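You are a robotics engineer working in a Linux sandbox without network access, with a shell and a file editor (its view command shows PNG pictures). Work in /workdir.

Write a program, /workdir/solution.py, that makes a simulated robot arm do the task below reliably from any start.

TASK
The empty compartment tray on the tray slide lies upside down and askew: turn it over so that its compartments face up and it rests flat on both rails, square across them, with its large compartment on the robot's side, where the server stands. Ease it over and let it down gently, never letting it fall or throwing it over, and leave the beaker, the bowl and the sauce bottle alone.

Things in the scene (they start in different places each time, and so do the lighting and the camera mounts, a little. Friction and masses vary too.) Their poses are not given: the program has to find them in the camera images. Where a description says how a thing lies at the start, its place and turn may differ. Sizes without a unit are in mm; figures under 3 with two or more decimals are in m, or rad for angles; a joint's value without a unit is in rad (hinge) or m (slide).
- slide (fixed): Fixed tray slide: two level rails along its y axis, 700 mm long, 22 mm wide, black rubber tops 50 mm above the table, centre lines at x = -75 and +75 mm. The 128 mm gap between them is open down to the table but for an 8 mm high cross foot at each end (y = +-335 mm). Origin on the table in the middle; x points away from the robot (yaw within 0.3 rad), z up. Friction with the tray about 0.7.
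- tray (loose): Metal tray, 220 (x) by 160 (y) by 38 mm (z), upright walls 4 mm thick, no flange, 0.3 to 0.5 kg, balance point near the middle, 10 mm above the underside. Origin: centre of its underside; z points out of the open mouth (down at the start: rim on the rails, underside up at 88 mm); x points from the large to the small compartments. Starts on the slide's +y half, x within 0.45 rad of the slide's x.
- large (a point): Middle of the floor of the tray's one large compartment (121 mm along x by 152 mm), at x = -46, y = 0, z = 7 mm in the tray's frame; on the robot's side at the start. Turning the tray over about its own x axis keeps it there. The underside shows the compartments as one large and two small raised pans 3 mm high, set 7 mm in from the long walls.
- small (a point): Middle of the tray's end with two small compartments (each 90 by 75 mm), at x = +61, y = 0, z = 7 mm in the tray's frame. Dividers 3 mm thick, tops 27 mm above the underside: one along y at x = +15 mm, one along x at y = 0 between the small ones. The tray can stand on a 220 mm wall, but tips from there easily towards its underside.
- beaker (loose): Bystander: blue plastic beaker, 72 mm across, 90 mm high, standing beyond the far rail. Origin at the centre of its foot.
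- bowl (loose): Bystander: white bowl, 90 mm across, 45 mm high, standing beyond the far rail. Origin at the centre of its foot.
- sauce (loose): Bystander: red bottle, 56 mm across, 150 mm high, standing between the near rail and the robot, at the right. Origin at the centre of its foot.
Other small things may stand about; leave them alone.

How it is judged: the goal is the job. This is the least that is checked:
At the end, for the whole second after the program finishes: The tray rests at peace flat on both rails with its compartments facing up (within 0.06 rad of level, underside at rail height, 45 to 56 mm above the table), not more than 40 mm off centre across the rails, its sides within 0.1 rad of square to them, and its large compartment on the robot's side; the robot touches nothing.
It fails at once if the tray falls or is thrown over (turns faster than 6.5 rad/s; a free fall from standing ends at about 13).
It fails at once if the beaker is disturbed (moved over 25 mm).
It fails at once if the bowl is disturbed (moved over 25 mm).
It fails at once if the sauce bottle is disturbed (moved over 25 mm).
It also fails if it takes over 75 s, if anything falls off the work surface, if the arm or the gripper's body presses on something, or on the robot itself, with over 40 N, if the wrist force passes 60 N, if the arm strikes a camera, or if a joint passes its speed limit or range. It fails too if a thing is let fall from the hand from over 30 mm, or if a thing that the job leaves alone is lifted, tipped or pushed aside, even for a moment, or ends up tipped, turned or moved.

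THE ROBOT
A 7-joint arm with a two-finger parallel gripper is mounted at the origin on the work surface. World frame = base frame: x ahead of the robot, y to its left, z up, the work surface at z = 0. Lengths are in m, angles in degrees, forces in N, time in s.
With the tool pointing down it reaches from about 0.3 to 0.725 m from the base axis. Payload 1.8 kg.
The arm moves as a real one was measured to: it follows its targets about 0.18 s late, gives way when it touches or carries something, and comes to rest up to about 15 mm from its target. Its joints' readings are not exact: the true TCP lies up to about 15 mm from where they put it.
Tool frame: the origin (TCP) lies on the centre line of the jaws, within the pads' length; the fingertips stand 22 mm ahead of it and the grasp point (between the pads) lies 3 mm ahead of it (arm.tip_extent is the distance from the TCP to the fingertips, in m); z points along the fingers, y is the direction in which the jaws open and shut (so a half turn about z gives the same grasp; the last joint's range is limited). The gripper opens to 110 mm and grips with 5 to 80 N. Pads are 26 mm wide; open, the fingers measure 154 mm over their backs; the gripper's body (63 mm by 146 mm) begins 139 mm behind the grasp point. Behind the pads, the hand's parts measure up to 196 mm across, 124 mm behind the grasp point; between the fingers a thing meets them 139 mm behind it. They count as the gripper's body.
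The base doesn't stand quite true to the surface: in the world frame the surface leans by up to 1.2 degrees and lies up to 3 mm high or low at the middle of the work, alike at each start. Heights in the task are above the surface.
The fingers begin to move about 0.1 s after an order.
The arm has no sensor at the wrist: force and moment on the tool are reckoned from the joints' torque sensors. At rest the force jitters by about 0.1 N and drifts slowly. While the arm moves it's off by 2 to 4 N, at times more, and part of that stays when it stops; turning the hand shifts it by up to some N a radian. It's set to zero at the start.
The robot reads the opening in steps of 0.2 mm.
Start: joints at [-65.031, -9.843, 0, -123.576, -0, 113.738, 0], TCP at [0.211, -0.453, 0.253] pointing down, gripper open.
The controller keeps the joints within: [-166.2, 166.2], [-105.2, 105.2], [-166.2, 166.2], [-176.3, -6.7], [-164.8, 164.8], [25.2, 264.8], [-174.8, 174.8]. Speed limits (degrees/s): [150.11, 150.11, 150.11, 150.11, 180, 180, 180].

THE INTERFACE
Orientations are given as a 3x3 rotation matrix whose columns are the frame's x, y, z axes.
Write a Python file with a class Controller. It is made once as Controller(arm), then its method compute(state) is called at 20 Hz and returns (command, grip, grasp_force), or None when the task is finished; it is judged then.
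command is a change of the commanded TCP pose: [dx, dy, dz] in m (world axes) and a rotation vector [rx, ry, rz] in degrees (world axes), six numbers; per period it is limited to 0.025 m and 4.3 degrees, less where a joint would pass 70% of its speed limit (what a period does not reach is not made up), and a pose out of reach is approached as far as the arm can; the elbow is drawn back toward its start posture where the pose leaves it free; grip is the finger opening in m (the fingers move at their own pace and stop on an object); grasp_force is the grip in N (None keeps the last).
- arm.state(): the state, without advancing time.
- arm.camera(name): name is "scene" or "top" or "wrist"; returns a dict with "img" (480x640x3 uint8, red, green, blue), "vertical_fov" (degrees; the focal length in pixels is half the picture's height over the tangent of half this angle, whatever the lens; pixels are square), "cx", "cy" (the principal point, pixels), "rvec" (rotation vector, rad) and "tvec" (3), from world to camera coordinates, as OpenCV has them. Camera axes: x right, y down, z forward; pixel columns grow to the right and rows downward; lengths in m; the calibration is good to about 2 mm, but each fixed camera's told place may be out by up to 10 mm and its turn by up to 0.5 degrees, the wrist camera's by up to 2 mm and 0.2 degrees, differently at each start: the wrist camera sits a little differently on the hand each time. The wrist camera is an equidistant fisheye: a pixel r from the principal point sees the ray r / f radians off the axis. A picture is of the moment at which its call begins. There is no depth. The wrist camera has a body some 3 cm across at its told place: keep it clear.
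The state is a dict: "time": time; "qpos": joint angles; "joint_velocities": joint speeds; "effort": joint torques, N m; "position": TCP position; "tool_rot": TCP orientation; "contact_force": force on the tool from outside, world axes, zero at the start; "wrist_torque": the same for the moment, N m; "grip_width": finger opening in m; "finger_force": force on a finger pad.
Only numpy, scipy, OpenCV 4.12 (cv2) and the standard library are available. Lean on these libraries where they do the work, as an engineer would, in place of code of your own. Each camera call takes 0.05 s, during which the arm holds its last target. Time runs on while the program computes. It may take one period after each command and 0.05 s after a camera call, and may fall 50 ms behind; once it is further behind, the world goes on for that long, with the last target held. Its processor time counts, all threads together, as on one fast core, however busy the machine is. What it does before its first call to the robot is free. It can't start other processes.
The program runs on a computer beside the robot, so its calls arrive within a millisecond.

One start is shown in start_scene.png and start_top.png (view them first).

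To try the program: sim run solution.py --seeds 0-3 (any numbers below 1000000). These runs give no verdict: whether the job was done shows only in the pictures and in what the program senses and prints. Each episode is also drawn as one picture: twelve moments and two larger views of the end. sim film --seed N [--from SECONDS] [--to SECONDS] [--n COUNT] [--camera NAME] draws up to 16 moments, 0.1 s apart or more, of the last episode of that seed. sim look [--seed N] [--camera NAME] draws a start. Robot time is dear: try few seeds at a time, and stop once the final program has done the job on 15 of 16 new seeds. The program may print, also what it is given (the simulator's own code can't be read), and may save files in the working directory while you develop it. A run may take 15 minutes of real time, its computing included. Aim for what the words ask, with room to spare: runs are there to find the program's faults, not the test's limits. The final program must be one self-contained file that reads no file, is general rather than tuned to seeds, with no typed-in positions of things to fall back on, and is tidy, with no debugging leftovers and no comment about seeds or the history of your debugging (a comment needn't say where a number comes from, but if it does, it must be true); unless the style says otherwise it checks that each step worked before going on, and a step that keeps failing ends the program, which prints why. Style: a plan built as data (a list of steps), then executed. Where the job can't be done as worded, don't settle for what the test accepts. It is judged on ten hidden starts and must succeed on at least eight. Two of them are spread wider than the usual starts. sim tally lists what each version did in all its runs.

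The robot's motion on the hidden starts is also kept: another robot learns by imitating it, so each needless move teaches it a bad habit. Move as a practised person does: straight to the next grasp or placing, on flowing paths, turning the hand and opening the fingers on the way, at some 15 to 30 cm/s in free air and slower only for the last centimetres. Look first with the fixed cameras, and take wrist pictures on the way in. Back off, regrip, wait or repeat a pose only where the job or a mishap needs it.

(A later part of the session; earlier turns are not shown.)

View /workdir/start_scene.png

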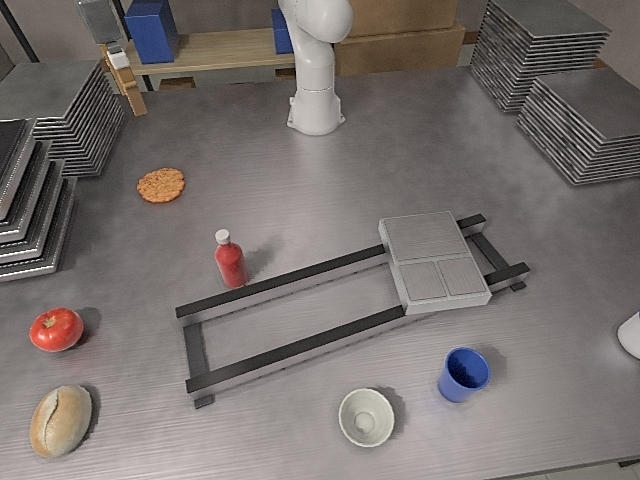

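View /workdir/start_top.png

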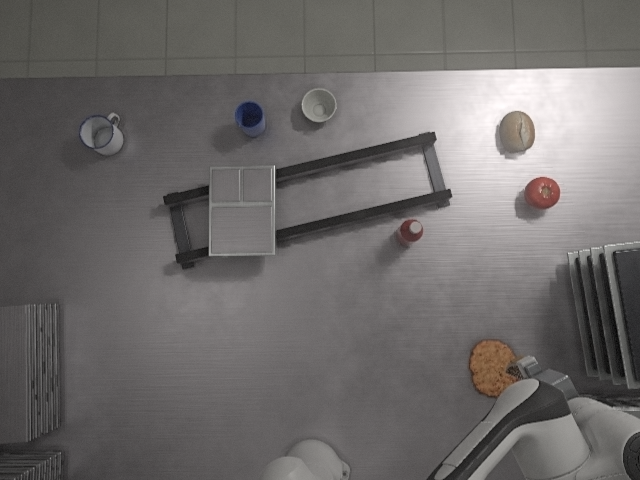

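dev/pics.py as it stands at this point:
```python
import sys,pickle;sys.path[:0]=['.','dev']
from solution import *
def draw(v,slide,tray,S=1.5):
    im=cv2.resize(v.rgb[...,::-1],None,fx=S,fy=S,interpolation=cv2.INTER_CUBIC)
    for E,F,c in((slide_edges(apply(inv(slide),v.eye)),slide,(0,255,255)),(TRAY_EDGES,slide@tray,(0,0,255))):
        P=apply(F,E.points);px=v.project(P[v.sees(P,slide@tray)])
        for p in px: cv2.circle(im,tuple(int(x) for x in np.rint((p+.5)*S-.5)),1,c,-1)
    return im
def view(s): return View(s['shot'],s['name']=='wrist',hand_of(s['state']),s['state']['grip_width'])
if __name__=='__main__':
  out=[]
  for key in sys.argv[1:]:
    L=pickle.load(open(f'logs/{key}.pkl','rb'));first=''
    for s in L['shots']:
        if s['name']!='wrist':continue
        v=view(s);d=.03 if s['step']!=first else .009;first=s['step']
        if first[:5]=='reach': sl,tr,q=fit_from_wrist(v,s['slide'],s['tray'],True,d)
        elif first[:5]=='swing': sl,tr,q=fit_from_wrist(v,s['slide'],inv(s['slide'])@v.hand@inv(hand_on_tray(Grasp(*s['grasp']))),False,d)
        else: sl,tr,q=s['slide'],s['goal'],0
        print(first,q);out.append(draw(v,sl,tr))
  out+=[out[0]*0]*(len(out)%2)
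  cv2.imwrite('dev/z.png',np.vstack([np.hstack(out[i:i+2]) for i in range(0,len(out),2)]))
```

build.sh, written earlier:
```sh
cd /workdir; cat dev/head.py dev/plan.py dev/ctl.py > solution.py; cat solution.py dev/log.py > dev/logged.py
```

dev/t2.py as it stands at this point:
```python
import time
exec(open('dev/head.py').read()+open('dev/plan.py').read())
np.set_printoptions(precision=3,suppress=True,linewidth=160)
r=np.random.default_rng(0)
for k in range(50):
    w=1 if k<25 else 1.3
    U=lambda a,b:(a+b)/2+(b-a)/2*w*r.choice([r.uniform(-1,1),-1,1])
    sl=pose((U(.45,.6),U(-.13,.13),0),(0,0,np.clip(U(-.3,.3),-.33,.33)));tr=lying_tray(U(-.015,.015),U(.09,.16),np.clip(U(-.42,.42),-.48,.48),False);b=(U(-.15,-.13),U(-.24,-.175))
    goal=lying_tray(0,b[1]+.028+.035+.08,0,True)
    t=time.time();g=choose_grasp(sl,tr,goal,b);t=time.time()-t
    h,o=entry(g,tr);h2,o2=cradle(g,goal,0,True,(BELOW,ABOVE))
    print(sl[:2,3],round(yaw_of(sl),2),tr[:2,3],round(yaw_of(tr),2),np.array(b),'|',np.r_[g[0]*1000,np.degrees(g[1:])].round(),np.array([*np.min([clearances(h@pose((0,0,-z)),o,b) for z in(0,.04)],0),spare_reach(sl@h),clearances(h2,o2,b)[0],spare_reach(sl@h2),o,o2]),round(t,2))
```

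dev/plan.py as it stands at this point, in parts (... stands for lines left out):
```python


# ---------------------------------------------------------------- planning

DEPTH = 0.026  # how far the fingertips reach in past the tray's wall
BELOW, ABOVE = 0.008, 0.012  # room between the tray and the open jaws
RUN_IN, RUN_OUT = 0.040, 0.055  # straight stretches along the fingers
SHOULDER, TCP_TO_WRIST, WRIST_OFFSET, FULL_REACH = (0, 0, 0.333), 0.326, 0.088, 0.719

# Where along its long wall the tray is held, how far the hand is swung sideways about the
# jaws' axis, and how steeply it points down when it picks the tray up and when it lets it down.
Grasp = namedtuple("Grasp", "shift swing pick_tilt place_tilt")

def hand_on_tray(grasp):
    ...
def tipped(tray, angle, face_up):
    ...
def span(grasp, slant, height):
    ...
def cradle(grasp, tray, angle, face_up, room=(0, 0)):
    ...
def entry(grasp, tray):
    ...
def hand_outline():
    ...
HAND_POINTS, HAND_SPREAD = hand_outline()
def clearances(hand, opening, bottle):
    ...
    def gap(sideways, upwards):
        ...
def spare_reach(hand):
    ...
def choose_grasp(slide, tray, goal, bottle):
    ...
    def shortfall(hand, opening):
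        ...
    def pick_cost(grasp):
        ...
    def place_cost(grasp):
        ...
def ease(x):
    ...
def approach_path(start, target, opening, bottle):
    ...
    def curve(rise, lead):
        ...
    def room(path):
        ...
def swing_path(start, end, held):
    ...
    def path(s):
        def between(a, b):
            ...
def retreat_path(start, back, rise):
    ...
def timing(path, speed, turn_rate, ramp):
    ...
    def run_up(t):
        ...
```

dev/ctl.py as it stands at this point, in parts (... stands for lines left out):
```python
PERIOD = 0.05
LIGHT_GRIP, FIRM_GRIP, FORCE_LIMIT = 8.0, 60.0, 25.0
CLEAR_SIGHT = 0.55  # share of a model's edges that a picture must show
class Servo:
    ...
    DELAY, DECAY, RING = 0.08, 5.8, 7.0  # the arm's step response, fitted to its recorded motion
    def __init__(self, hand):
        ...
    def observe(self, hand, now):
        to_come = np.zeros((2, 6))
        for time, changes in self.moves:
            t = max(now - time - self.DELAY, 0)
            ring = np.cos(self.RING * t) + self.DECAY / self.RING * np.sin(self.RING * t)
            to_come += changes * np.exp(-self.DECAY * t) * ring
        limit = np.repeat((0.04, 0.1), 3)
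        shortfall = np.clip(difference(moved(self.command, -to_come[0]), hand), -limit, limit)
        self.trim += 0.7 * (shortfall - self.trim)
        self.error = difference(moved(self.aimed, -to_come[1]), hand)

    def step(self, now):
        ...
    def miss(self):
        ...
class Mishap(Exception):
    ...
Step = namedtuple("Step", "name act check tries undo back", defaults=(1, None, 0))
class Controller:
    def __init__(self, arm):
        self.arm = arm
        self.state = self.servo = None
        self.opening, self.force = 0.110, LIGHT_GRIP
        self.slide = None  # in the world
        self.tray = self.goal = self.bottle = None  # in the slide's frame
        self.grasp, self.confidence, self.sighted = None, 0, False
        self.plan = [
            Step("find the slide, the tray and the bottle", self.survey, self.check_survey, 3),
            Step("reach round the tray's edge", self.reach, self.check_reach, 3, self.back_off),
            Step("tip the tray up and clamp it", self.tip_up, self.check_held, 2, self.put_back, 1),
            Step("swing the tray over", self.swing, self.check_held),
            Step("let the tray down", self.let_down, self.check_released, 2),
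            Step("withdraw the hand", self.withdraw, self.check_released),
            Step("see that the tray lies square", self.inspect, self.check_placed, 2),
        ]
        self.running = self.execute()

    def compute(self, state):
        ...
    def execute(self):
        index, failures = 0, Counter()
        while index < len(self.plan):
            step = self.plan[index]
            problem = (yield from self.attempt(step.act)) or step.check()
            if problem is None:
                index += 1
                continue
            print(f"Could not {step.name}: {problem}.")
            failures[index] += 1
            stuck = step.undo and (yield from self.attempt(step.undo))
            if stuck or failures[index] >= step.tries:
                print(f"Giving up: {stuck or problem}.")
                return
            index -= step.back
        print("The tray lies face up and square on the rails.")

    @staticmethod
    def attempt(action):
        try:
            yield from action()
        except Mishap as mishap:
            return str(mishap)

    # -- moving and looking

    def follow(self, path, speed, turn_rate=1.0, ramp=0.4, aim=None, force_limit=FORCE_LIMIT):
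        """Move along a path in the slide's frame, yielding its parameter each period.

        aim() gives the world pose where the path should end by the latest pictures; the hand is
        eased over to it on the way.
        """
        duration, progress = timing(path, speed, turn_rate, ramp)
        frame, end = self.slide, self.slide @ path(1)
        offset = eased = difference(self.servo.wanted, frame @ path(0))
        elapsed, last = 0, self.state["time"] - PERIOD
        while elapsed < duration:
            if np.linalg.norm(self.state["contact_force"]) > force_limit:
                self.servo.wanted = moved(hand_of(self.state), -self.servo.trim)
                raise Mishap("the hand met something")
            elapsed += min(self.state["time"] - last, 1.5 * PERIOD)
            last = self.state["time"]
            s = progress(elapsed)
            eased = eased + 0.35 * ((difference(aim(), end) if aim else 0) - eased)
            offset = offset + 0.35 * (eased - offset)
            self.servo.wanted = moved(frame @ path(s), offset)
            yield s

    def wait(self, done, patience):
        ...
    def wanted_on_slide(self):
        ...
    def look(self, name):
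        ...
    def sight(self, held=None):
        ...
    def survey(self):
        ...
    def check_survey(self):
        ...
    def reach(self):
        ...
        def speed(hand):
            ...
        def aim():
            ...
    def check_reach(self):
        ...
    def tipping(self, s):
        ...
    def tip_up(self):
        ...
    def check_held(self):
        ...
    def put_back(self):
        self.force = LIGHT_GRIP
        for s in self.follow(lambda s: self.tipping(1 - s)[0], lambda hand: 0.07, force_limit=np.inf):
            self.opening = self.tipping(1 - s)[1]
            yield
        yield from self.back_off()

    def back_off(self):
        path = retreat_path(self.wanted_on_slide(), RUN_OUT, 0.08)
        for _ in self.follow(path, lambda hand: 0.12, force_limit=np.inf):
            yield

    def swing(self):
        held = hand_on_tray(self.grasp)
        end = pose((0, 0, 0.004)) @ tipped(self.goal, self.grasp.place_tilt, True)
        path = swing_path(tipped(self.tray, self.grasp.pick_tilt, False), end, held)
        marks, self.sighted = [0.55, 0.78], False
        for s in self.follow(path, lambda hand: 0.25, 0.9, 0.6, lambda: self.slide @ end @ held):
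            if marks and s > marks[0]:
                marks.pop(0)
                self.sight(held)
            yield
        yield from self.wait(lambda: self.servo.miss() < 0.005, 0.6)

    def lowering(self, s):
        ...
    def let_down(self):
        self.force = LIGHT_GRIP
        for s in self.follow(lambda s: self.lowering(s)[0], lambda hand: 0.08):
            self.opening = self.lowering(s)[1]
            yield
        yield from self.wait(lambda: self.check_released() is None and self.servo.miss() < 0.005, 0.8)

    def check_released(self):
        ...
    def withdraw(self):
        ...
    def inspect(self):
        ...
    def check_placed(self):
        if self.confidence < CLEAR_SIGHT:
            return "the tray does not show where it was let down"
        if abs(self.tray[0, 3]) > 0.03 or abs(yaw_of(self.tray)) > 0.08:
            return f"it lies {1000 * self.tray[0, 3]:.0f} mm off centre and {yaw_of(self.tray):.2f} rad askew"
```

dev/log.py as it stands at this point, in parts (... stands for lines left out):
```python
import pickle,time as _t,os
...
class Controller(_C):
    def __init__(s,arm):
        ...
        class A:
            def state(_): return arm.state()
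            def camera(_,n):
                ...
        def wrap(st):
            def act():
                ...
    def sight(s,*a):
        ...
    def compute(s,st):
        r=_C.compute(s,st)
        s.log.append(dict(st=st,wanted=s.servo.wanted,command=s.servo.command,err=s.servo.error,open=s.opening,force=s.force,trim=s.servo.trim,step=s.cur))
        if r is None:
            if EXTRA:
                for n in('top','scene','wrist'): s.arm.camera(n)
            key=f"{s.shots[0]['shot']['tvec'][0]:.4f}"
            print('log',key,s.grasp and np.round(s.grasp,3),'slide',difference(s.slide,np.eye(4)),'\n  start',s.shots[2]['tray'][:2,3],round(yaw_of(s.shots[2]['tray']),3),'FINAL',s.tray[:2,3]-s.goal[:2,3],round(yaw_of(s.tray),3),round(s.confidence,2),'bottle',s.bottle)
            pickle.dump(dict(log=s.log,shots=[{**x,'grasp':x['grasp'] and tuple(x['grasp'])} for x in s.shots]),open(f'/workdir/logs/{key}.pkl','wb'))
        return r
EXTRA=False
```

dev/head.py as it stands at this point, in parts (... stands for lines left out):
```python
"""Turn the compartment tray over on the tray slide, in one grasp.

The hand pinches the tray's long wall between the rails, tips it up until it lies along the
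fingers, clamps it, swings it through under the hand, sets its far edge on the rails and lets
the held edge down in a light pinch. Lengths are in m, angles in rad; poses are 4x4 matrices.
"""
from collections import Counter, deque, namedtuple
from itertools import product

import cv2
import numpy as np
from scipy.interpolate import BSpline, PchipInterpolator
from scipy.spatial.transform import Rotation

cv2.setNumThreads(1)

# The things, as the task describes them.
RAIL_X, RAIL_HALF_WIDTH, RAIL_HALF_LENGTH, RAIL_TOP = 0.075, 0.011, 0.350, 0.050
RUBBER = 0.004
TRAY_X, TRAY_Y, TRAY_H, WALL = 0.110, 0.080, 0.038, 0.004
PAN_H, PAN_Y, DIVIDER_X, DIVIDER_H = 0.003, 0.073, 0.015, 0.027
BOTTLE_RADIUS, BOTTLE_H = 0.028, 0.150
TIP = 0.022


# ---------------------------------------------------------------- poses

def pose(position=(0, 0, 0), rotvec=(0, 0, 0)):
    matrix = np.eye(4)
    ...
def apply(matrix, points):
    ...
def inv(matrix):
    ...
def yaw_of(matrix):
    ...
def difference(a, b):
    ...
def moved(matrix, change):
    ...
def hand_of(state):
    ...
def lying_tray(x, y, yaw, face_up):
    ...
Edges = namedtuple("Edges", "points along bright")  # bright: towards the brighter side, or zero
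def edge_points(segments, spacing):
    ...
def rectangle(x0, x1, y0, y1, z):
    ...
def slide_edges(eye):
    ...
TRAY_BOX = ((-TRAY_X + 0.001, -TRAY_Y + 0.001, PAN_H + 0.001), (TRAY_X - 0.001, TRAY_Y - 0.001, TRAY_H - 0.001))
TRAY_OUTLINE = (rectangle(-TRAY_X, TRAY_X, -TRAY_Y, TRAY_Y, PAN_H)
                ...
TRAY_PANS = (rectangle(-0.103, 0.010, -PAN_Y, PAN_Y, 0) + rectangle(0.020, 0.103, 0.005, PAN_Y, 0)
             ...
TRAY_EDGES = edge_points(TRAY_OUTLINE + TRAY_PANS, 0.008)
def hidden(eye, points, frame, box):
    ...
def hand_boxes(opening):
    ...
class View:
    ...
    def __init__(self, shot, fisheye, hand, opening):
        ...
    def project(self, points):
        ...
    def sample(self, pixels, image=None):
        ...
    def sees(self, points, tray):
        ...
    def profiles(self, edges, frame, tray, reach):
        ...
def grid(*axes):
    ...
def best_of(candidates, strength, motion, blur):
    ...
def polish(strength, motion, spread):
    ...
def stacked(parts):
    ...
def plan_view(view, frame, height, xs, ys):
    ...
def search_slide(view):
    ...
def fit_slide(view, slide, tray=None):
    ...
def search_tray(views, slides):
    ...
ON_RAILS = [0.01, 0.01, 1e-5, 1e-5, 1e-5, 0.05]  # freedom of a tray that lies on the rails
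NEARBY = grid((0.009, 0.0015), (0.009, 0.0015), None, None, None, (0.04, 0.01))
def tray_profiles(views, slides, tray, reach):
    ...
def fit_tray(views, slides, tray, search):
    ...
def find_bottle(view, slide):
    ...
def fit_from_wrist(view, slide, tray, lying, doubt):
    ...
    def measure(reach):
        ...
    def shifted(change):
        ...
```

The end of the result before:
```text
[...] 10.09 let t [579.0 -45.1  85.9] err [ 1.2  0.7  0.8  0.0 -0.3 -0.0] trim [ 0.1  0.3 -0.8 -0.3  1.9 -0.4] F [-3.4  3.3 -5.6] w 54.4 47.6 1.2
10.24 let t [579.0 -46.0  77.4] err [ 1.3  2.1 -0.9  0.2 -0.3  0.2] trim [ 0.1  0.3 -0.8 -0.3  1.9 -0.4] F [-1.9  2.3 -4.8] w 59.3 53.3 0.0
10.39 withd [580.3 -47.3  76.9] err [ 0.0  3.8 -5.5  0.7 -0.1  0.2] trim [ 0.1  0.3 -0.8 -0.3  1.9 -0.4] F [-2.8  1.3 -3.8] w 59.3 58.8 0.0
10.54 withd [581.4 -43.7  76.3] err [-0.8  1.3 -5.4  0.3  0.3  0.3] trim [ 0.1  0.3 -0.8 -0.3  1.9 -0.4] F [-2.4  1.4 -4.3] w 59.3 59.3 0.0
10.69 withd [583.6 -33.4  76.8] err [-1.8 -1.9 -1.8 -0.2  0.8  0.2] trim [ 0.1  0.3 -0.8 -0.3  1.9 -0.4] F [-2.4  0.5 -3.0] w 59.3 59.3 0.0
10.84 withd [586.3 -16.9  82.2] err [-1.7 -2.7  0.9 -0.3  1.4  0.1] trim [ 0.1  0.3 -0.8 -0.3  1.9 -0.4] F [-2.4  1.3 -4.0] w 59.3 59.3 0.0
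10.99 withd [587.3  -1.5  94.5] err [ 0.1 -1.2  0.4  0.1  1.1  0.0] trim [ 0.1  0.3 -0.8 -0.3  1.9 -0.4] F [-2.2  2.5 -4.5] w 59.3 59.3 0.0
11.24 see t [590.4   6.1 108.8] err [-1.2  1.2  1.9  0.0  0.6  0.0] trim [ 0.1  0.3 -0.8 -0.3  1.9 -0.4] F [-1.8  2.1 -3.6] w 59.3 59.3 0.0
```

```bash
cd /workdir; python3 - <<'E'
p=open('dev/plan.py').read().replace('DEPTH = 0.026','DEPTH = 0.030').replace('BELOW, ABOVE = 0.008, 0.012','BELOW, ABOVE = 0.009, 0.011').replace('0.040, 0.055','0.045, 0.055');open('dev/plan.py','w').write(p)
c=open('dev/ctl.py').read().replace('pose((0, 0, 0.004)) @ tipped','tipped').replace('self.trim += 0.7 *','self.trim = self.trim + 0.7 *');open('dev/ctl.py','w').write(c)
l=open('dev/log.py').read().replace('EXTRA=False','EXTRA=True').replace("('top','scene','wrist')","('wrist',)");open('dev/log.py','w').write(l)
E
cat > dev/an.py <<'E'
import sys,pickle;sys.path[:0]=['.','dev']
from pics import *
np.set_printoptions(precision=1,suppress=True,linewidth=190,floatmode='fixed');sc=np.repeat([1000,57.3],3)
out=[]
for key in sys.argv[1:]:
    L=pickle.load(open(f'logs/{key}.pkl','rb'));log=L['log'];S=L['shots'];g=Grasp(*S[-1]['grasp']);print(key,np.r_[g[0]*1000,np.degrees(g[1:])])
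    s=S[-1]
    if s['name']=='wrist':
        v=view(s);sl,tr,q=fit_from_wrist(v,s['slide'],s['tray'],True,.012);print('  end: tray vs aimed',difference(inv(s['slide'])@sl@tr,s['goal'])*sc,'slide moved',difference(inv(s['slide'])@sl,np.eye(4))*sc,q);out.append(draw(v,sl,tr,1))
    s=[x for x in S if x['step'][:5]=='swing'][0];v=view(s);held=hand_on_tray(g);T=v.hand@inv(held)
    E=edge_points(rectangle(-.11,.11,.08,.08,.003)[:0]+[((-.11,.08,z),(.11,.08,z),(0,0,0)) for z in(.003,.038)]+[((.11,.08,.003),(.11,.08,.038),(0,0,0))],.003)
    K=np.kron(np.eye(2),T[:3,:3]);st,m=v.profiles(E,T,None,25);c=best_of(grid((.01,.001),(.016,.001),(.004,.0005),None,None,None),st,m@K,.4);print('  in hand',c[:3]*1000)
    out.append(draw(v,s['slide'],inv(s['slide'])@T@pose(c[:3]),1))
    for n in('reach','tip t','swing','let t','withd'):
        X=[l for l in log if l['step'][:5]==n];e=np.array([l['err'] for l in X])*sc
        print('  ',n,f"{X[-1]['st']['time']-X[0]['st']['time']:.2f}s maxerr",np.abs(e).max(0),'end',e[-1],'ff max',round(max(l['st']['finger_force'] for l in X),1),'reach',round(min(spare_reach(hand_of(l['st'])) for l in X),3))
cv2.imwrite('dev/z.png',np.vstack([np.hstack(out[i:i+2]) for i in range(0,len(out)-1,2)]))
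E
sh dev/build.sh; sim run dev/logged.py --seeds 0-2 && python3 dev/an.py $(ls -t logs|head -3|sed s/.pkl//)
```

View /workdir/dev/z.png

```text
seed 0: ran (12.28 s, 0.23 s of it while the program computed)
  peaks (forces smoothed over 0.04 s; joint_speed as a share of its limit): {'wrist_N': 4.63, 'joint_speed': 0.3}
  printed:
    0.00 find the  w=0.1106 F=[0. 0. 0.]
    0.38 reach rou w=0.1106 F=[-0.2 -0.4  0.1]
      2.33 sight [-0.002  -0.0125 -0.0086 -0.0086  0.0112 -0.0058] True 0.105
      2.73 sight [ 0.0003  0.0025 -0.0007  0.0034  0.0052  0.0025] True 0.097
      3.13 sight [ 0.0002  0.0012  0.0002 -0.0037 -0.002   0.0034] True 0.065
    4.08 tip the t w=0.0917 F=[-7.9 -2.6  3.4]
    5.63 swing the w=0.0346 F=[-7.8 -4.9  3.9]
      7.28 sight [ 0.0082 -0.0004  0.0047 -0.0009 -0.0029 -0.0005] True 0.041
      7.83 sight [ 0.002  -0.0002  0.0014  0.0061 -0.0042  0.0057] True 0.045
    8.78 let the t w=0.0344 F=[-7.3 -2.8 -5.6]
    9.98 withdraw  w=0.0580 F=[-8.3 -6.1 -3.8]
    10.78 see that  w=0.0612 F=[-7.9 -3.3 -3.3]
    The tray lies face up and square on the rails.
    log -0.0475 [-0.012  0.     0.663  0.454] slide [ 0.5413 -0.1505 -0.0002  0.0007  0.0154 -0.2974] 
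      start [0.0091 0.159 ] 0.207 FINAL [ 0.0039 -0.0098] 0.016 0.97 bottle [-0.1388 -0.2377]
seed 1: ran (12.68 s, 0.23 s of it while the program computed)
  peaks (forces smoothed over 0.04 s; joint_speed as a share of its limit): {'wrist_N': 4.23, 'joint_speed': 0.35}
  printed:
    0.00 find the  w=0.1106 F=[0. 0. 0.]
    0.38 reach rou w=0.1106 F=[-0.   0.2 -0.1]
      2.83 sight [ 0.0037 -0.0179  0.001  -0.0059  0.0179 -0.0119] True 0.119
      3.18 sight [-0.003   0.0003  0.0003 -0.0066  0.0067  0.0117] True 0.055
      3.58 sight [ 0.0002  0.0024 -0.0007  0.0015 -0.0035  0.0023] True 0.077
    4.53 tip the t w=0.0835 F=[ 2.6  3.  -1.9]
    5.93 swing the w=0.0342 F=[ 3.2  3.1 -1. ]
      7.58 sight [ 0.0098  0.0013  0.0035 -0.0048 -0.0027 -0.0117] True 0.042
      8.18 sight [ 0.0036 -0.0007  0.0003  0.0068  0.      0.007 ] True 0.044
    9.18 let the t w=0.0340 F=[ 1.1 11.9 -4.5]
    10.38 withdraw  w=0.0580 F=[ 1.2 10.1 -3. ]
    11.18 see that  w=0.0612 F=[ 1.  11.3 -2.4]
    The tray lies face up and square on the rails.
    log -0.0213 [0.    0.    0.559 0.454] slide [ 0.4968  0.1068  0.0007 -0.      0.0204  0.2624] 
      start [-0.006   0.1005] -0.087 FINAL [ 0.0055 -0.0151] 0.006 0.94 bottle [-0.1509 -0.2232]
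seed 2: ran (12.89 s, 0.19 s of it while the program computed)
  peaks (forces smoothed over 0.04 s; joint_speed as a share of its limit): {'wrist_N': 4.45, 'joint_speed': 0.41}
  printed:
    0.00 find the  w=0.1106 F=[0. 0. 0.]
    0.34 reach rou w=0.1106 F=[ 0.1 -0.3 -0.2]
      2.19 sight [-0.0029 -0.0117 -0.0025  0.0062  0.0099 -0.0178] True 0.073
      2.54 sight [-0.0005  0.0017 -0.0005 -0.0019  0.0069  0.0037] True 0.093
      2.89 sight [ 0.0003  0.0019 -0.0013 -0.0087  0.0012  0.0014] True 0.063
    3.84 tip the t w=0.1019 F=[-0.7  0.4  1.4]
    5.49 swing the w=0.0348 F=[ 0.5 -1.9  2.1]
      6.99 sight [ 0.0091 -0.      0.0001 -0.0047  0.005  -0.0061] True 0.047
      7.54 sight [ 0.0038 -0.0001 -0.0023  0.0017  0.0063  0.002 ] True 0.044
    9.04 let the t w=0.0340 F=[-0.1  1.  -3.7]
    10.59 withdraw  w=0.0662 F=[ 0.3  0.5 -1.6]
    11.39 see that  w=0.0662 F=[-0.5  1.9 -0.9]
    The tray lies face up and square on the rails.
    log -0.0600 [0.024 0.    0.768 0.559] slide [ 0.456  -0.061  -0.005  -0.0091  0.0296 -0.2549] 
      start [0.0011 0.132 ] -0.399 FINAL [ 0.0012 -0.0041] 0.037 1.0 bottle [-0.1435 -0.202 ]
seed 0 drawn, picture: /workdir/pics/film_15_0.png
seed 1 drawn, picture: /workdir/pics/film_15_1.png
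seed 2 drawn, picture: /workdir/pics/film_15_2.png
3 run
-0.0600 [24.0  0.0 44.0 32.0]
  end: tray vs aimed [ 1.9 -5.7  6.9  0.4 -1.7  3.4] slide moved [ 0.4  0.3  7.2  0.5 -1.7  0.8] 0.910958904109589
  in hand [-2.0  2.0  1.5]
   reach 3.45s maxerr [8.0 4.5 6.3 0.7 0.8 0.6] end [ 0.5  0.7 -0.1 -0.1 -0.1 -0.1] ff max 0.0 reach 0.239
   tip t 1.60s maxerr [11.2  4.0  9.8  0.8  0.8  0.2] end [ 4.2 -0.5 -0.1 -0.2 -0.0  0.1] ff max 51.1 reach 0.42
   swing 3.50s maxerr [6.4 4.7 6.0 1.5 0.9 1.4] end [-4.1  4.5 -2.1  1.5  0.4  0.3] ff max 60.2 reach 0.196
   let t 1.50s maxerr [4.6 4.2 4.4 1.5 1.0 1.2] end [-0.2  2.3 -4.4  0.4 -0.2  0.1] ff max 60.1 reach 0.186
   withd 0.75s maxerr [2.1 2.3 4.2 0.4 1.4 0.3] end [-0.3 -1.0  0.7  0.3  1.2  0.2] ff max 0.0 reach 0.162
-0.0213 [ 0.0  0.0 32.0 26.0]
  end: tray vs aimed [ 2.3 -3.4  0.5 -0.0 -1.4 -0.4] slide moved [ 0.1 11.7  0.4 -0.1 -1.4  0.7] 0.7364864864864865
  in hand [-1.0 10.0 -2.0]
   reach 4.10s maxerr [8.9 3.8 5.7 0.7 0.7 0.8] end [ 0.7  0.6 -0.7  0.1  0.0  0.0] ff max 0.0 reach 0.235
   tip t 1.35s maxerr [ 4.0  1.4 10.4  0.4  1.2  0.5] end [-0.0 -0.0 -1.8 -0.0  0.2  0.2] ff max 51.4 reach 0.264
   swing 3.20s maxerr [8.6 5.3 7.0 1.2 0.7 0.7] end [-1.4 -1.9 -1.1 -0.6  0.1  0.3] ff max 60.2 reach 0.213
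   let t 1.15s maxerr [5.8 2.5 6.7 1.3 1.1 0.6] end [ 0.4  2.4 -1.0  0.2 -0.2  0.0] ff max 60.1 reach 0.203
   withd 0.75s maxerr [0.5 3.7 4.3 1.0 1.2 0.3] end [-0.5 -1.2  2.0 -0.3  1.0  0.0] ff max 0.0 reach 0.179
-0.0475 [-12.0   0.0  38.0  26.0]
  end: tray vs aimed [ 3.0 -2.2  3.1  0.3 -1.0  1.9] slide moved [-0.5  8.3  3.3  0.3 -1.0  0.8] 0.8385093167701864
  in hand [-1.0  0.0  1.0]
   reach 3.65s maxerr [8.7 4.8 7.0 0.7 0.8 0.8] end [-0.1  0.2  0.2 -0.1 -0.0  0.0] ff max 0.0 reach 0.137
   tip t 1.50s maxerr [2.4 2.4 5.3 0.7 1.2 0.5] end [ 0.4 -0.2 -1.0 -0.3  0.0  0.2] ff max 51.3 reach 0.168
   swing 3.10s maxerr [9.4 5.4 6.3 1.4 0.8 0.6] end [-2.3 -1.9 -2.0 -0.5  0.5  0.1] ff max 60.1 reach 0.157
   let t 1.15s maxerr [2.8 4.6 8.5 1.6 0.5 0.5] end [ 0.9  2.0 -0.9  0.2 -0.2  0.1] ff max 60.0 reach 0.145
   withd 0.75s maxerr [2.4 2.6 5.0 0.4 1.5 0.2] end [-0.1 -0.5  0.8  0.3  1.0  0.0] ff max 0.0 reach 0.123
```

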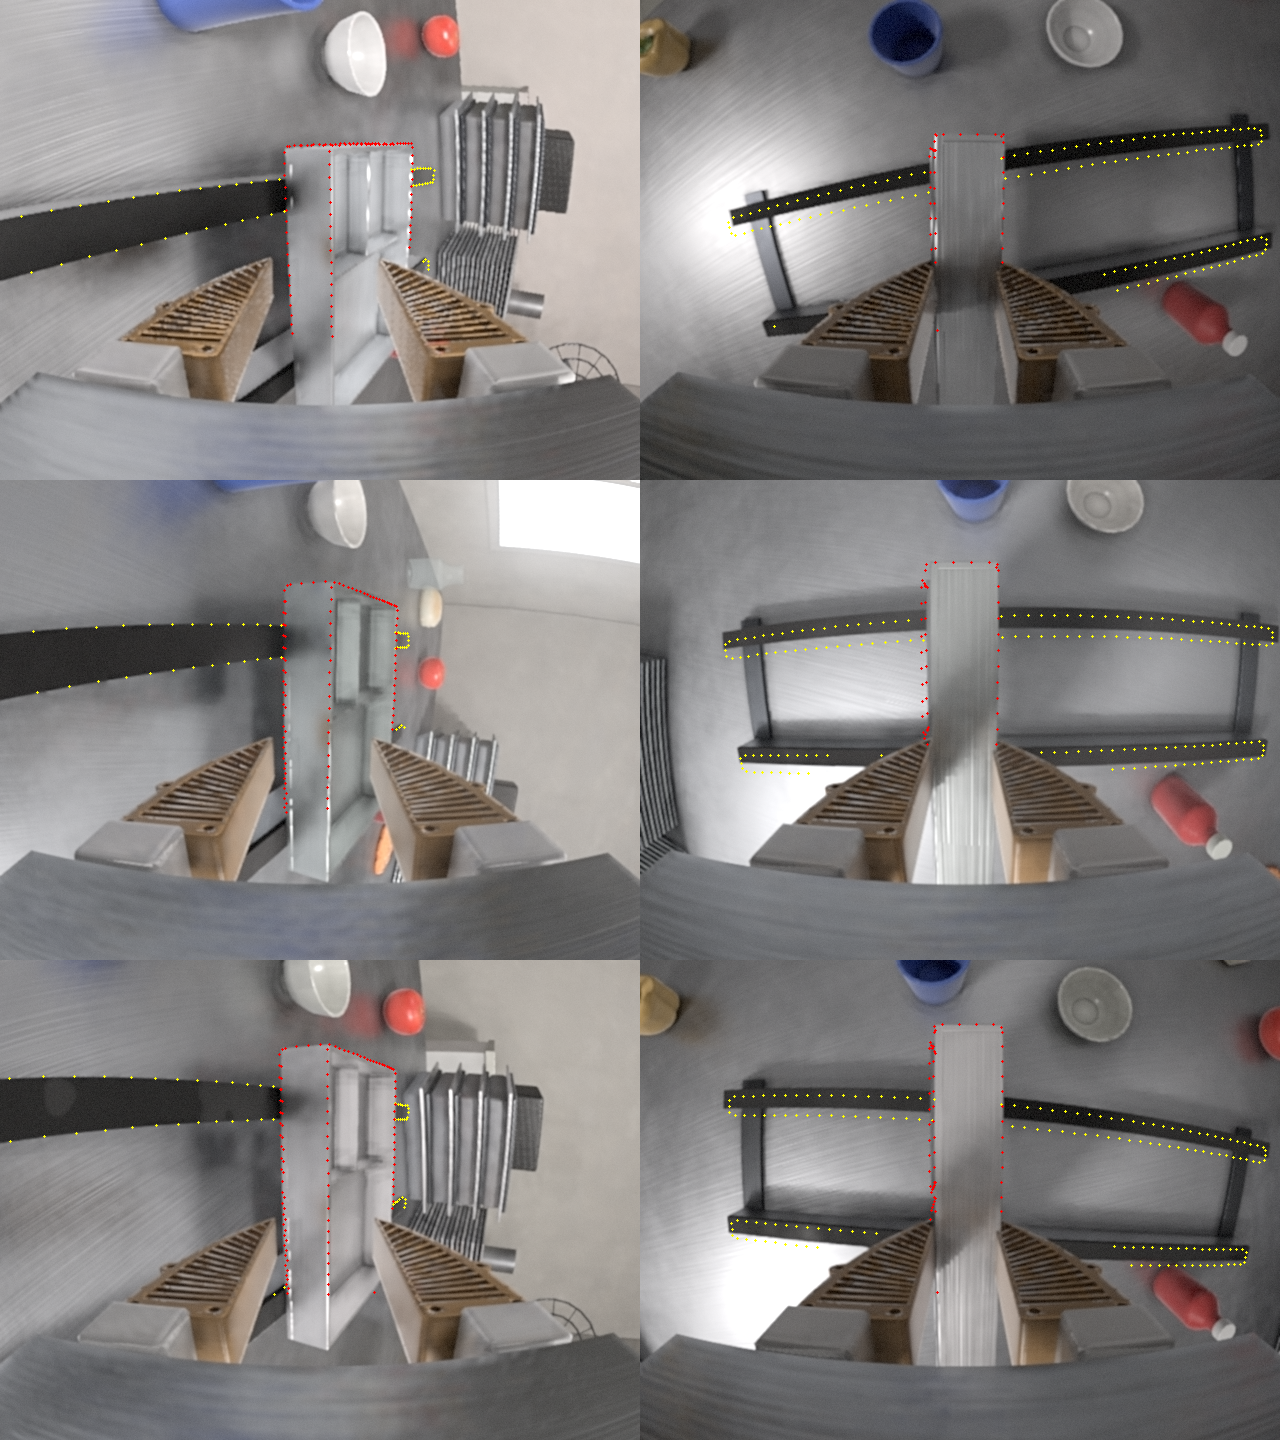

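```bash
cd /workdir; cat > dev/t5.py <<'E'
import sys,pickle,glob,time;sys.path[:0]=['.','dev']
from pics import *
np.set_printoptions(precision=2,suppress=True,linewidth=190);r=np.random.default_rng(0)
for f in sorted(glob.glob('logs/*.pkl'))[:int(sys.argv[1]) if len(sys.argv)>1 else 99]:
    L=pickle.load(open(f,'rb'));S=[s for s in L['shots'] if s['name']=='wrist' and s['step'][:5] in('reach','swing')]
    T=np.diff([l['st']['time'] for l in L['log']]);print(f,'gaps',T[T>.06])
    for i,s in enumerate(S):
        v=view(s);ly=s['step'][:5]=='reach';held=hand_on_tray(Grasp(*s['grasp']));g=lambda sl:s['tray'] if ly else inv(sl)@v.hand@inv(held)
        t=time.process_time();sl,tr,q=fit_from_wrist(v,s['slide'],g(s['slide']),ly,.03);t=time.process_time()-t;E=[];Q=[]
        for k in range(12):
            d=np.r_[r.uniform(-.024,.024,3),r.normal(0,.01,3)];d[1]*=1 if ly else .4
            s0=moved(sl@tr,d)@inv(tr);t0=moved(tr,np.r_[r.normal(0,.003,2),0,0,0,r.normal(0,.012)]) if ly else g(s0)
            a,b,qq=fit_from_wrist(v,s0,t0,ly,.03);e=difference(a@b@pose((0,.08,0)),sl@tr@pose((0,.08,0))) if ly else difference(inv(sl)@a,np.eye(4))*[1,0,1,1,1,1]
            E.append(np.linalg.norm(e[:3])*1000);Q.append(qq)
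        E=np.array(E);Q=np.array(Q);print('  ',i,f'q {q:.2f} t {t:.3f} med {np.median(E):.1f} minq {Q[E<4].min(initial=1):.2f} bad',E[E>4].round(),Q[E>4])
E
OMP_NUM_THREADS=1 python3 dev/t5.py
cat > dev/t6.py <<'E'
import sys,pickle,glob,time;sys.path[:0]=['.','dev']
from pics import *
np.set_printoptions(precision=3,suppress=True,linewidth=190);r=np.random.default_rng(0)
def survey(V):
    rough=search_slide(V[0]);S=[fit_slide(v,rough)[0] for v in V];tr=lying_tray(*search_tray(V,S),False)
    S,sh=zip(*(fit_slide(v,s,tr) for v,s in zip(V,S)));tr,q=fit_tray(V,S,tr,NEARBY);b=find_bottle(V[0],S[0])
    return np.r_[S[0][:2,3],yaw_of(S[0]),tr[:2,3],yaw_of(tr),b if b is not None else(9,9)],np.r_[sh,q]
for k in range(8):
    d=pickle.load(open(f'data/p{k}.pkl','rb'));H=hand_of(d['state']);ref=None
    for gain,off,noise,blur in((1,0,0,0),(.45,0,3,0),(1.7,20,2,0),(.6,50,3,.9)):
        V=[]
        for n in('top','scene'):
            im=d[n]['img'].astype(np.float32)
            if blur: im=cv2.GaussianBlur(im,(0,0),blur)
            V.append(View({**d[n],'img':np.clip(im*gain+off+r.normal(0,1,im.shape)*noise,0,255).astype(np.uint8)},False,H,.11))
        x,q=survey(V);ref=x if ref is None else ref;print(k,gain,x-ref,q)
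E
OMP_NUM_THREADS=1 python3 dev/t6.py
```

```text
logs/-0.0213.pkl gaps [0.38 0.1  0.1  0.1  0.1  0.1  0.15]
   0 q 0.88 t 0.074 med 0.3 minq 0.86 bad [] []
   1 q 0.84 t 0.039 med 0.3 minq 0.82 bad [] []
   2 q 0.85 t 0.033 med 0.6 minq 0.80 bad [] []
   3 q 0.95 t 0.027 med 0.6 minq 0.89 bad [] []
   4 q 0.93 t 0.015 med 0.6 minq 0.86 bad [] []
logs/-0.0370.pkl gaps [0.26 0.1  0.1  0.1  0.1  0.1  0.15]
   0 q 0.89 t 0.044 med 0.3 minq 0.88 bad [] []
   1 q 0.87 t 0.046 med 0.3 minq 0.74 bad [] []
   2 q 0.82 t 0.035 med 1.1 minq 0.75 bad [] []
   3 q 0.91 t 0.018 med 0.9 minq 0.88 bad [] []
   4 q 0.94 t 0.014 med 0.3 minq 0.88 bad [] []
logs/-0.0464.pkl gaps [0.29 0.1  0.1  0.1  0.1  0.1  0.15]
   0 q 0.88 t 0.042 med 0.3 minq 0.85 bad [] []
   1 q 0.83 t 0.037 med 2.3 minq 0.77 bad [7. 7. 7. 4. 7.] [0.75 0.77 0.76 0.85 0.77]
   2 q 0.77 t 0.035 med 2.0 minq 0.68 bad [] []
   3 q 0.96 t 0.017 med 0.4 minq 0.86 bad [] []
   4 q 0.93 t 0.021 med 0.8 minq 0.72 bad [] []
logs/-0.0475.pkl gaps [0.38 0.1  0.1  0.1  0.1  0.1  0.15]
   0 q 0.89 t 0.051 med 0.3 minq 0.77 bad [] []
   1 q 0.84 t 0.040 med 0.6 minq 0.76 bad [8. 8.] [0.81 0.8 ]
   2 q 0.84 t 0.039 med 0.4 minq 0.73 bad [5. 5. 5.] [0.81 0.84 0.86]
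   3 q 0.93 t 0.020 med 0.6 minq 0.86 bad [12.] [0.29]
   4 q 0.93 t 0.020 med 0.6 minq 0.88 bad [] []
logs/-0.0600.pkl gaps [0.34 0.1  0.1  0.1  0.1  0.1  0.15]
   0 q 0.80 t 0.060 med 0.5 minq 0.81 bad [] []
   1 q 0.88 t 0.037 med 0.4 minq 0.85 bad [] []
   2 q 0.87 t 0.031 med 0.6 minq 0.74 bad [] []
   3 q 0.77 t 0.015 med 0.9 minq 0.55 bad [] []
   4 q 0.92 t 0.024 med 2.4 minq 0.85 bad [5.] [0.91]
logs/-0.0657.pkl gaps [0.45 0.1  0.1  0.1  0.1  0.1 ]
   0 q 0.84 t 0.042 med 0.7 minq 0.85 bad [] []
   1 q 0.79 t 0.034 med 2.4 minq 0.79 bad [5. 5.] [0.82 0.81]
   2 q 0.86 t 0.033 med 2.9 minq 0.72 bad [4. 4.] [0.87 0.84]
   3 q 0.93 t 0.017 med 1.0 minq 0.86 bad [] []
   4 q 0.92 t 0.013 med 0.5 minq 0.83 bad [6.] [0.81]
0 1 [0. 0. 0. 0. 0. 0. 0. 0.] [0.934 0.976 0.974]
0 0.45 [ 0.    -0.    -0.    -0.    -0.     0.001  0.001  0.001] [0.904 0.976 0.974]
0 1.7 [-0.     0.     0.    -0.    -0.     0.002 -0.001  0.   ] [0.922 0.976 0.898]
0 0.6 [-0.    -0.     0.     0.    -0.    -0.001  0.001  0.003] [0.741 0.97  0.818]
1 1 [0. 0. 0. 0. 0. 0. 0. 0.] [0.952 0.988 0.995]
1 0.45 [-0.  0. -0.  0.  0. -0. -0. -0.] [0.952 0.982 0.99 ]
1 1.7 [-0.     0.    -0.     0.    -0.     0.001 -0.     0.001] [0.952 0.988 0.959]
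1 0.6 [-0.  0.  0.  0. -0. -0. -0.  0.] [0.887 0.896 0.945]
2 1 [0. 0. 0. 0. 0. 0. 0. 0.] [0.97  0.994 0.952]
2 0.45 [ 0.    -0.    -0.    -0.     0.    -0.001  0.     0.002] [0.976 0.994 0.944]
2 1.7 [ 0.    -0.    -0.     0.     0.    -0.005  0.002 -0.002] [0.97  1.    0.614]
2 0.6 [ 0.     0.    -0.    -0.    -0.    -0.003 -0.001  0.003] [0.933 0.987 0.827]
3 1 [0. 0. 0. 0. 0. 0. 0. 0.] [0.946 0.945 0.915]
3 0.45 [ 0.    -0.     0.001  0.003  0.007 -0.003 -0.     0.001] [0.958 0.945 0.918]
3 1.7 [ 0.    -0.     0.001  0.    -0.    -0.003 -0.001  0.   ] [0.952 0.945 0.904]
3 0.6 [-0.     0.     0.001  0.001  0.003  0.    -0.     0.002] [0.892 0.915 0.655]
4 1 [0. 0. 0. 0. 0. 0. 0. 0.] [0.947 0.988 0.966]
4 0.45 [-0.     0.     0.     0.     0.     0.001  0.     0.001] [0.947 0.994 0.968]
4 1.7 [-0.    -0.     0.     0.     0.     0.001  0.     0.   ] [0.947 0.994 0.896]
4 0.6 [-0.    -0.     0.     0.     0.     0.001  0.001  0.004] [0.87  0.982 0.933]
5 1 [0. 0. 0. 0. 0. 0. 0. 0.] [0.963 0.982 0.944]
5 0.45 [-0.    -0.    -0.001  0.     0.     0.001  0.     0.   ] [0.945 0.97  0.948]
5 1.7 [-0.     0.    -0.001  0.     0.     0.002  0.004  0.002] [0.951 0.982 0.961]
5 0.6 [-0.    -0.    -0.001  0.     0.    -0.    -0.001  0.   ] [0.933 0.791 0.916]
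6 1 [0. 0. 0. 0. 0. 0. 0. 0.] [0.928 0.994 0.981]
6 0.45 [-0.    -0.     0.    -0.    -0.    -0.001 -0.001  0.   ] [0.922 0.994 0.975]
6 1.7 [-0.     0.    -0.     0.    -0.    -0.001  0.001  0.   ] [0.928 0.994 0.83 ]
6 0.6 [-0.     0.     0.     0.    -0.    -0.003 -0.002  0.004] [0.898 0.957 0.766]
7 1 [0. 0. 0. 0. 0. 0. 0. 0.] [0.939 0.976 0.968]
7 0.45 [-0.    -0.     0.    -0.    -0.    -0.001  0.001  0.001] [0.915 0.976 0.961]
7 1.7 [-0.    -0.     0.    -0.     0.     0.003 -0.     0.001] [0.921 0.964 0.639]
7 0.6 [-0.    -0.     0.     0.    -0.    -0.002  0.001  0.002] [0.774 0.958 0.874]
```

```bash
cd /workdir; python3 - <<'E'
c=open('dev/ctl.py').read()
def rep(a,b):
    global c
    assert a in c,a
    c=c.replace(a,b)
rep('limit = np.repeat((0.04, 0.1), 3)','limit = np.repeat((0.08, 0.3), 3)')
rep('''ramp=0.4, aim=None, force_limit=FORCE_LIMIT):''','''ramp=0.4, aim=None):''')
rep('''            if np.linalg.norm(self.state["contact_force"]) > force_limit:
                self.servo.wanted = moved(hand_of(self.state), -self.servo.trim)
                raise Mishap("the hand met something")
''','')
rep(', force_limit=np.inf','')
rep('''    @staticmethod
    def attempt(action):
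        try:
            yield from action()
        except Mishap as mishap:
            return str(mishap)
''','''    def attempt(self, action):
        """Run an action, watching the force on the hand; returns what cut it short, or None."""
        at_start = self.state["contact_force"]
        try:
            for _ in action():
                yield
                if np.linalg.norm(self.state["contact_force"] - at_start) > FORCE_LIMIT:
                    yield from self.give_way()
                    return "the hand met something"
        except Mishap as mishap:
            return str(mishap)

    def give_way(self):
        """Bring the commanded pose back to where the hand is, so that it stops pushing."""
        for _ in range(6):
            self.servo.wanted, self.servo.trim = hand_of(self.state), np.zeros(6)
            yield
''')
rep('''        yield from self.wait(lambda: self.servo.miss() < 0.005, 0.6)
''','''        yield from self.wait(lambda: self.servo.miss() < 0.004 and abs(self.servo.error[5]) < 0.015, 0.5)
''')
rep('''        yield from self.wait(lambda: self.check_released() is None and self.servo.miss() < 0.005, 0.8)
''','''        for _ in self.wait(lambda: self.check_released() is None, 1.0):
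            self.opening = min(self.opening + 0.0015, WIDE_OPEN)
            yield
''')
rep('self.check_released, 2)','self.check_released)')
rep('self.opening, self.force = 0.110, LIGHT_GRIP','self.opening, self.force = WIDE_OPEN, LIGHT_GRIP')
rep('''        print("The tray lies face up and square on the rails.")''','''        print(f"Done: the tray lies face up on the rails, {self.placing()}.")''')
rep('''            return f"it lies {1000 * self.tray[0, 3]:.0f} mm off centre and {yaw_of(self.tray):.2f} rad askew"
''','''            return f"it lies {self.placing()}"

    def placing(self):
        return f"{1000 * abs(self.tray[0, 3]):.0f} mm off centre and {abs(yaw_of(self.tray)):.3f} rad off square"
''')
rep('''        self.sighted = True''','') if 0 else 0
open('dev/ctl.py','w').write(c)
c=open('dev/head.py').read()
rep('''sets its far edge on the rails and lets
the held edge down in a light pinch. Lengths''','''sets its far edge on the rails and lets
the held edge down on the lower finger. Lengths''')
rep('The hand pinches the tray\'s long wall between the rails, tips it up until it lies along the\nfingers,','The hand reaches round the tray\'s long wall between the rails, tips it up until it lies along the\nfingers,')
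rep('# The things, as the task describes them.\n','')
rep('RUBBER = 0.004','RUBBER = 0.004  # thickness of the black rail tops')
rep('PAN_H, PAN_Y, DIVIDER_X, DIVIDER_H = 0.003, 0.073, 0.015, 0.027','PAN_H, PAN_Y, DIVIDER_H = 0.003, 0.073, 0.027')
rep('TRAY_X, TRAY_Y, TRAY_H, WALL = 0.110, 0.080, 0.038, 0.004','TRAY_X, TRAY_Y, TRAY_H = 0.110, 0.080, 0.038  # half length, half width, height')
rep('TIP = 0.022','TIP, WIDE_OPEN = 0.022, 0.110')
open('dev/head.py','w').write(c)
E
sh dev/build.sh; mkdir -p looks; time (for s in $(seq 100 159); do f=$(sim look --seed $s --camera top | sed 's/picture: //'); mv $f looks/$s.png; done)
cat > dev/scan.py <<'E'
import sys,pickle,glob;sys.path[:0]=['.','dev']
from pics import *
np.set_printoptions(precision=3,suppress=True,linewidth=190)
d=pickle.load(open('data/p4.pkl','rb'));H=hand_of(d['state'])
for f in sorted(glob.glob('looks/*.png')):
    v=View({**d['top'],'img':cv2.imread(f)[...,::-1].copy()},False,H,.11);s=fit_slide(v,search_slide(v))[0]
    tr=lying_tray(*search_tray([v],[s]),False);s,sh=fit_slide(v,s,tr);tr,q=fit_tray([v],[s],tr,NEARBY);b=find_bottle(v,s)
    goal=lying_tray(0,max(b[1]+.158,-.04),0,True);g=choose_grasp(s,tr,goal,b);h,o=entry(g,tr)
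    print(f[6:9],np.r_[s[:2,3],yaw_of(s)],np.r_[tr[:2,3],yaw_of(tr)],b,round(sh,2),round(q,2),np.r_[g[0]*1000,np.degrees(g[1:])].round(),np.min([clearances(h@pose((0,0,-z)),o,b) for z in(0,.045)],0),round(spare_reach(s@h),3),round(spare_reach(s@cradle(g,goal,0,True)[0]),3))
E
python3 dev/scan.py
```

```text
100 [ 0.561  0.14  -0.27 ] [0.014 0.122 0.367] [-0.143 -0.216] 0.92 0.89 [-24.   8.  38.  38.] [0.017 0.143] 0.235 0.088
101 [ 0.553 -0.039  0.026] [-0.006  0.162 -0.127] [-0.134 -0.209] 0.95 0.96 [ 0.  0. 32. 26.] [0.022 0.056] 0.252 0.181
102 [ 0.557  0.122 -0.116] [0.006 0.101 0.057] [-0.128 -0.183] 0.87 0.94 [-12.   0.  32.  32.] [0.042 0.07 ] 0.24 0.06
103 [ 0.578 -0.103  0.211] [0.01  0.064 0.147] [-0.151 -0.241] 0.95 1.0 [ 0.  0. 44. 26.] [0.021 0.148] 0.059 0.243
104 [ 0.583  0.042 -0.249] [-0.004  0.141 -0.076] [-0.153 -0.222] 0.96 0.96 [-12.   0.  32.  32.] [0.021 0.068] 0.286 0.063
105 [ 0.622  0.094 -0.027] [-0.002  0.077  0.032] [-0.148 -0.217] 0.97 0.98 [ 0.  0. 32. 32.] [0.043 0.088] 0.155 0.052
106 [ 0.622 -0.179 -0.008] [ 0.014  0.07  -0.279] [-0.154 -0.242] 0.99 0.97 [12.  0. 32. 26.] [0.025 0.036] 0.094 0.14
107 [ 0.661 -0.044  0.127] [-0.001  0.056  0.436] [-0.142 -0.176] 0.95 0.96 [-12.  16.  44.  38.] [0.026 0.097] 0.039 0.233
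108 [ 0.625 -0.109 -0.133] [-0.007  0.061  0.354] [-0.129 -0.237] 0.99 1.0 [-12.   8.  38.  32.] [0.026 0.106] 0.069 0.166
109 [ 0.586  0.059 -0.142] [0.003 0.071 0.006] [-0.137 -0.198] 0.97 0.98 [-12.   0.  32.  26.] [0.041 0.06 ] 0.223 0.062
110 [ 0.534  0.057 -0.014] [-0.008  0.157  0.178] [-0.144 -0.209] 0.93 0.99 [ 0.  0. 32. 26.] [0.025 0.138] 0.204 0.128
111 [ 0.589 -0.05   0.094] [0.007 0.063 0.421] [-0.15  -0.178] 0.95 0.97 [-24.   8.  44.  38.] [0.021 0.131] 0.081 0.259
112 [ 0.581 -0.058 -0.318] [-0.012  0.112 -0.216] [-0.127 -0.214] 0.93 0.98 [12.  0. 38. 26.] [0.018 0.033] 0.294 0.053
113 [0.595 0.017 0.052] [-0.002  0.169 -0.301] [-0.153 -0.199] 0.94 0.92 [12.  0. 44. 26.] [0.02  0.101] 0.266 0.108
114 [ 0.542 -0.057  0.09 ] [0.004 0.129 0.008] [-0.147 -0.172] 0.95 0.99 [ 0.  0. 32. 26.] [0.043 0.088] 0.175 0.208
115 [ 0.608 -0.062  0.193] [-0.014  0.066 -0.083] [-0.146 -0.198] 0.9 0.98 [ 0.  0. 32. 26.] [0.022 0.043] 0.093 0.195
116 [0.446 0.12  0.281] [-0.     0.124  0.045] [-0.159 -0.235] 0.94 0.94 [ 0.  0. 32. 26.] [0.041 0.119] 0.274 0.232
117 [ 0.455  0.044 -0.098] [ 0.001  0.087 -0.107] [-0.127 -0.192] 0.95 0.94 [ 0.  0. 32. 26.] [0.031 0.037] 0.355 0.172
118 [ 0.598 -0.065 -0.159] [0.    0.056 0.386] [-0.148 -0.204] 0.95 0.98 [-24.   0.  44.  32.] [0.021 0.151] 0.093 0.131
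119 [ 0.611 -0.112 -0.227] [ 0.007  0.055 -0.434] [-0.144 -0.223] 0.96 1.0 [24.  0. 44. 32.] [0.021 0.043] 0.247 0.076
120 [ 0.653 -0.14   0.088] [ 0.002  0.117 -0.113] [-0.146 -0.221] 0.98 0.98 [ 0.  0. 32. 26.] [0.031 0.057] 0.064 0.142
121 [0.415 0.022 0.045] [ 0.004  0.146 -0.105] [-0.127 -0.207] 0.92 0.97 [ 0.  0. 32. 26.] [0.035 0.051] 0.369 0.257
122 [ 0.476 -0.028 -0.167] [ 0.01   0.113 -0.383] [-0.129 -0.211] 0.93 1.0 [12.  0. 44. 26.] [0.021 0.067] 0.398 0.171
123 [ 0.556 -0.118 -0.205] [-0.009  0.148 -0.204] [-0.136 -0.2  ] 0.93 1.0 [12.  0. 38. 26.] [0.022 0.053] 0.266 0.125
124 [0.455 0.12  0.136] [0.004 0.169 0.08 ] [-0.138 -0.219] 0.96 0.94 [ 0.  0. 32. 26.] [0.032 0.125] 0.289 0.182
125 [ 0.643 -0.075 -0.182] [-0.01   0.145  0.334] [-0.155 -0.246] 0.95 0.93 [-12.   0.  38.  26.] [0.019 0.197] 0.067 0.061
126 [0.565 0.006 0.282] [-0.01   0.063  0.392] [-0.153 -0.23 ] 0.93 0.96 [-12.   0.  44.  26.] [0.02  0.169] 0.068 0.23
127 [ 0.577 -0.131  0.219] [-0.004  0.121  0.282] [-0.133 -0.224] 0.95 0.97 [ 0.  0. 44. 26.] [0.018 0.166] 0.062 0.252
128 [ 0.458  0.118 -0.069] [-0.014  0.12   0.311] [-0.154 -0.239] 0.95 0.93 [-12.   0.  32.  26.] [0.019 0.162] 0.266 0.137
129 [ 0.561 -0.092  0.244] [ 0.008  0.147 -0.13 ] [-0.132 -0.19 ] 0.95 0.98 [ 0.  0. 32. 26.] [0.034 0.045] 0.158 0.258
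130 [ 0.584 -0.159 -0.088] [0.011 0.11  0.008] [-0.132 -0.205] 0.96 0.91 [ 0.  0. 32. 26.] [0.038 0.084] 0.098 0.157
131 [ 0.532 -0.067 -0.239] [-0.013  0.17   0.07 ] [-0.143 -0.249] 0.94 0.98 [ 0.  0. 32. 26.] [0.042 0.126] 0.247 0.132
132 [0.421 0.094 0.238] [0.012 0.123 0.388] [-0.139 -0.241] 0.98 1.0 [-24.   0.  44.  32.] [0.013 0.197] 0.248 0.289
133 [0.591 0.073 0.042] [0.005 0.079 0.334] [-0.153 -0.216] 0.95 0.91 [-12.   8.  38.  32.] [0.019 0.133] 0.128 0.159
134 [ 0.614 -0.053  0.159] [-0.005  0.144  0.145] [-0.138 -0.247] 0.97 1.0 [ 0.  0. 32. 26.] [0.029 0.136] 0.069 0.172
135 [ 0.583 -0.033  0.286] [-0.008  0.072 -0.002] [-0.155 -0.222] 0.96 1.0 [ 0.  0. 32. 26.] [0.041 0.081] 0.078 0.227
136 [ 0.448  0.057 -0.087] [ 0.009  0.111 -0.256] [-0.14  -0.207] 0.94 1.0 [ 0.  0. 38. 26.] [0.02  0.038] 0.418 0.177
137 [0.598 0.021 0.076] [-0.     0.108 -0.136] [-0.152 -0.219] 0.91 0.97 [ 0.  0. 32. 26.] [0.026 0.051] 0.19 0.121
138 [0.62  0.016 0.265] [ 0.012  0.122 -0.303] [-0.141 -0.233] 0.89 1.0 [12.  0. 32. 26.] [0.019 0.044] 0.167 0.153
139 [ 0.519 -0.106 -0.3  ] [ 0.014  0.058 -0.243] [-0.149 -0.229] 0.86 0.99 [12.  0. 32. 26.] [0.031 0.041] 0.276 0.131
140 [ 0.433  0.094 -0.181] [ 0.003  0.116 -0.253] [-0.134 -0.247] 0.93 0.98 [12.  0. 32. 26.] [0.02  0.047] 0.451 0.136
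141 [ 0.497  0.005 -0.212] [ 0.001  0.125 -0.186] [-0.141 -0.237] 0.94 0.95 [ 0.  0. 32. 26.] [0.018 0.05 ] 0.365 0.135
142 [0.534 0.007 0.27 ] [ 0.009  0.161 -0.219] [-0.137 -0.229] 0.97 0.95 [ 0.  0. 32. 26.] [0.019 0.069] 0.259 0.247
143 [0.479 0.049 0.092] [ 0.006  0.156 -0.341] [-0.137 -0.183] 0.96 0.93 [12.  0. 44. 26.] [0.022 0.077] 0.387 0.191
144 [ 0.444 -0.108 -0.243] [-0.007  0.058  0.293] [-0.135 -0.239] 0.95 0.96 [-12.   0.  38.  26.] [0.022 0.13 ] 0.214 0.237
145 [ 0.44  -0.    -0.182] [0.011 0.133 0.245] [-0.16  -0.216] 0.94 0.97 [-12.   0.  44.  26.] [0.019 0.184] 0.299 0.202
146 [ 0.621 -0.022 -0.114] [0.013 0.067 0.204] [-0.133 -0.226] 0.92 0.97 [-12.   0.  38.  26.] [0.018 0.125] 0.089 0.08
147 [0.468 0.106 0.025] [0.009 0.085 0.175] [-0.156 -0.184] 0.96 0.99 [-12.   0.  32.  26.] [0.022 0.124] 0.247 0.152
148 [ 0.482 -0.044  0.11 ] [-0.002  0.165 -0.253] [-0.145 -0.189] 0.93 0.99 [12.  0. 38. 26.] [0.02  0.061] 0.332 0.249
149 [ 0.603 -0.045  0.107] [-0.001  0.074  0.444] [-0.158 -0.235] 0.95 1.0 [-12.   8.  44.  32.] [0.016 0.165] 0.069 0.231
150 [ 0.549  0.066 -0.138] [ 0.005  0.139 -0.351] [-0.149 -0.197] 0.94 0.93 [12.  0. 44. 26.] [0.02  0.078] 0.347 0.072
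151 [ 0.648 -0.08   0.067] [-0.002  0.11   0.364] [-0.155 -0.167] 0.93 0.94 [-12.   8.  44.  32.] [0.026 0.135] 0.053 0.182
152 [0.535 0.043 0.028] [ 0.002  0.145 -0.117] [-0.152 -0.21 ] 0.95 0.95 [ 0.  0. 32. 26.] [0.031 0.069] 0.274 0.148
153 [ 0.59  -0.022  0.181] [-0.004  0.161  0.074] [-0.149 -0.188] 0.94 0.94 [ 0.  0. 32. 26.] [0.039 0.113] 0.123 0.179
154 [ 0.538  0.058 -0.21 ] [0.012 0.059 0.339] [-0.159 -0.193] 0.96 1.0 [-24.   0.  44.  32.] [0.017 0.162] 0.204 0.107
155 [ 0.536 -0.036  0.061] [-0.007  0.137  0.332] [-0.145 -0.236] 0.93 0.99 [-12.   0.  38.  26.] [0.017 0.181] 0.138 0.214
156 [ 0.568 -0.201 -0.246] [-0.003  0.141  0.218] [-0.153 -0.186] 0.99 0.93 [-12.   0.  32.  26.] [0.026 0.135] 0.09 0.14
157 [ 0.613 -0.051 -0.206] [-0.005  0.157  0.2  ] [-0.136 -0.179] 0.97 0.99 [-12.   0.  32.  26.] [0.03  0.117] 0.129 0.059
158 [ 0.631 -0.07   0.044] [0.008 0.17  0.438] [-0.14  -0.244] 0.95 0.94 [-24.   8.  44.  38.] [0.018 0.196] 0.081 0.222
159 [ 0.458  0.077 -0.136] [0.016 0.101 0.36 ] [-0.14  -0.208] 0.91 0.98 [-24.   8.  44.  38.] [0.021 0.136] 0.312 0.24

real	5m2.625s
user	0m3.612s
sys	0m1.002s
```

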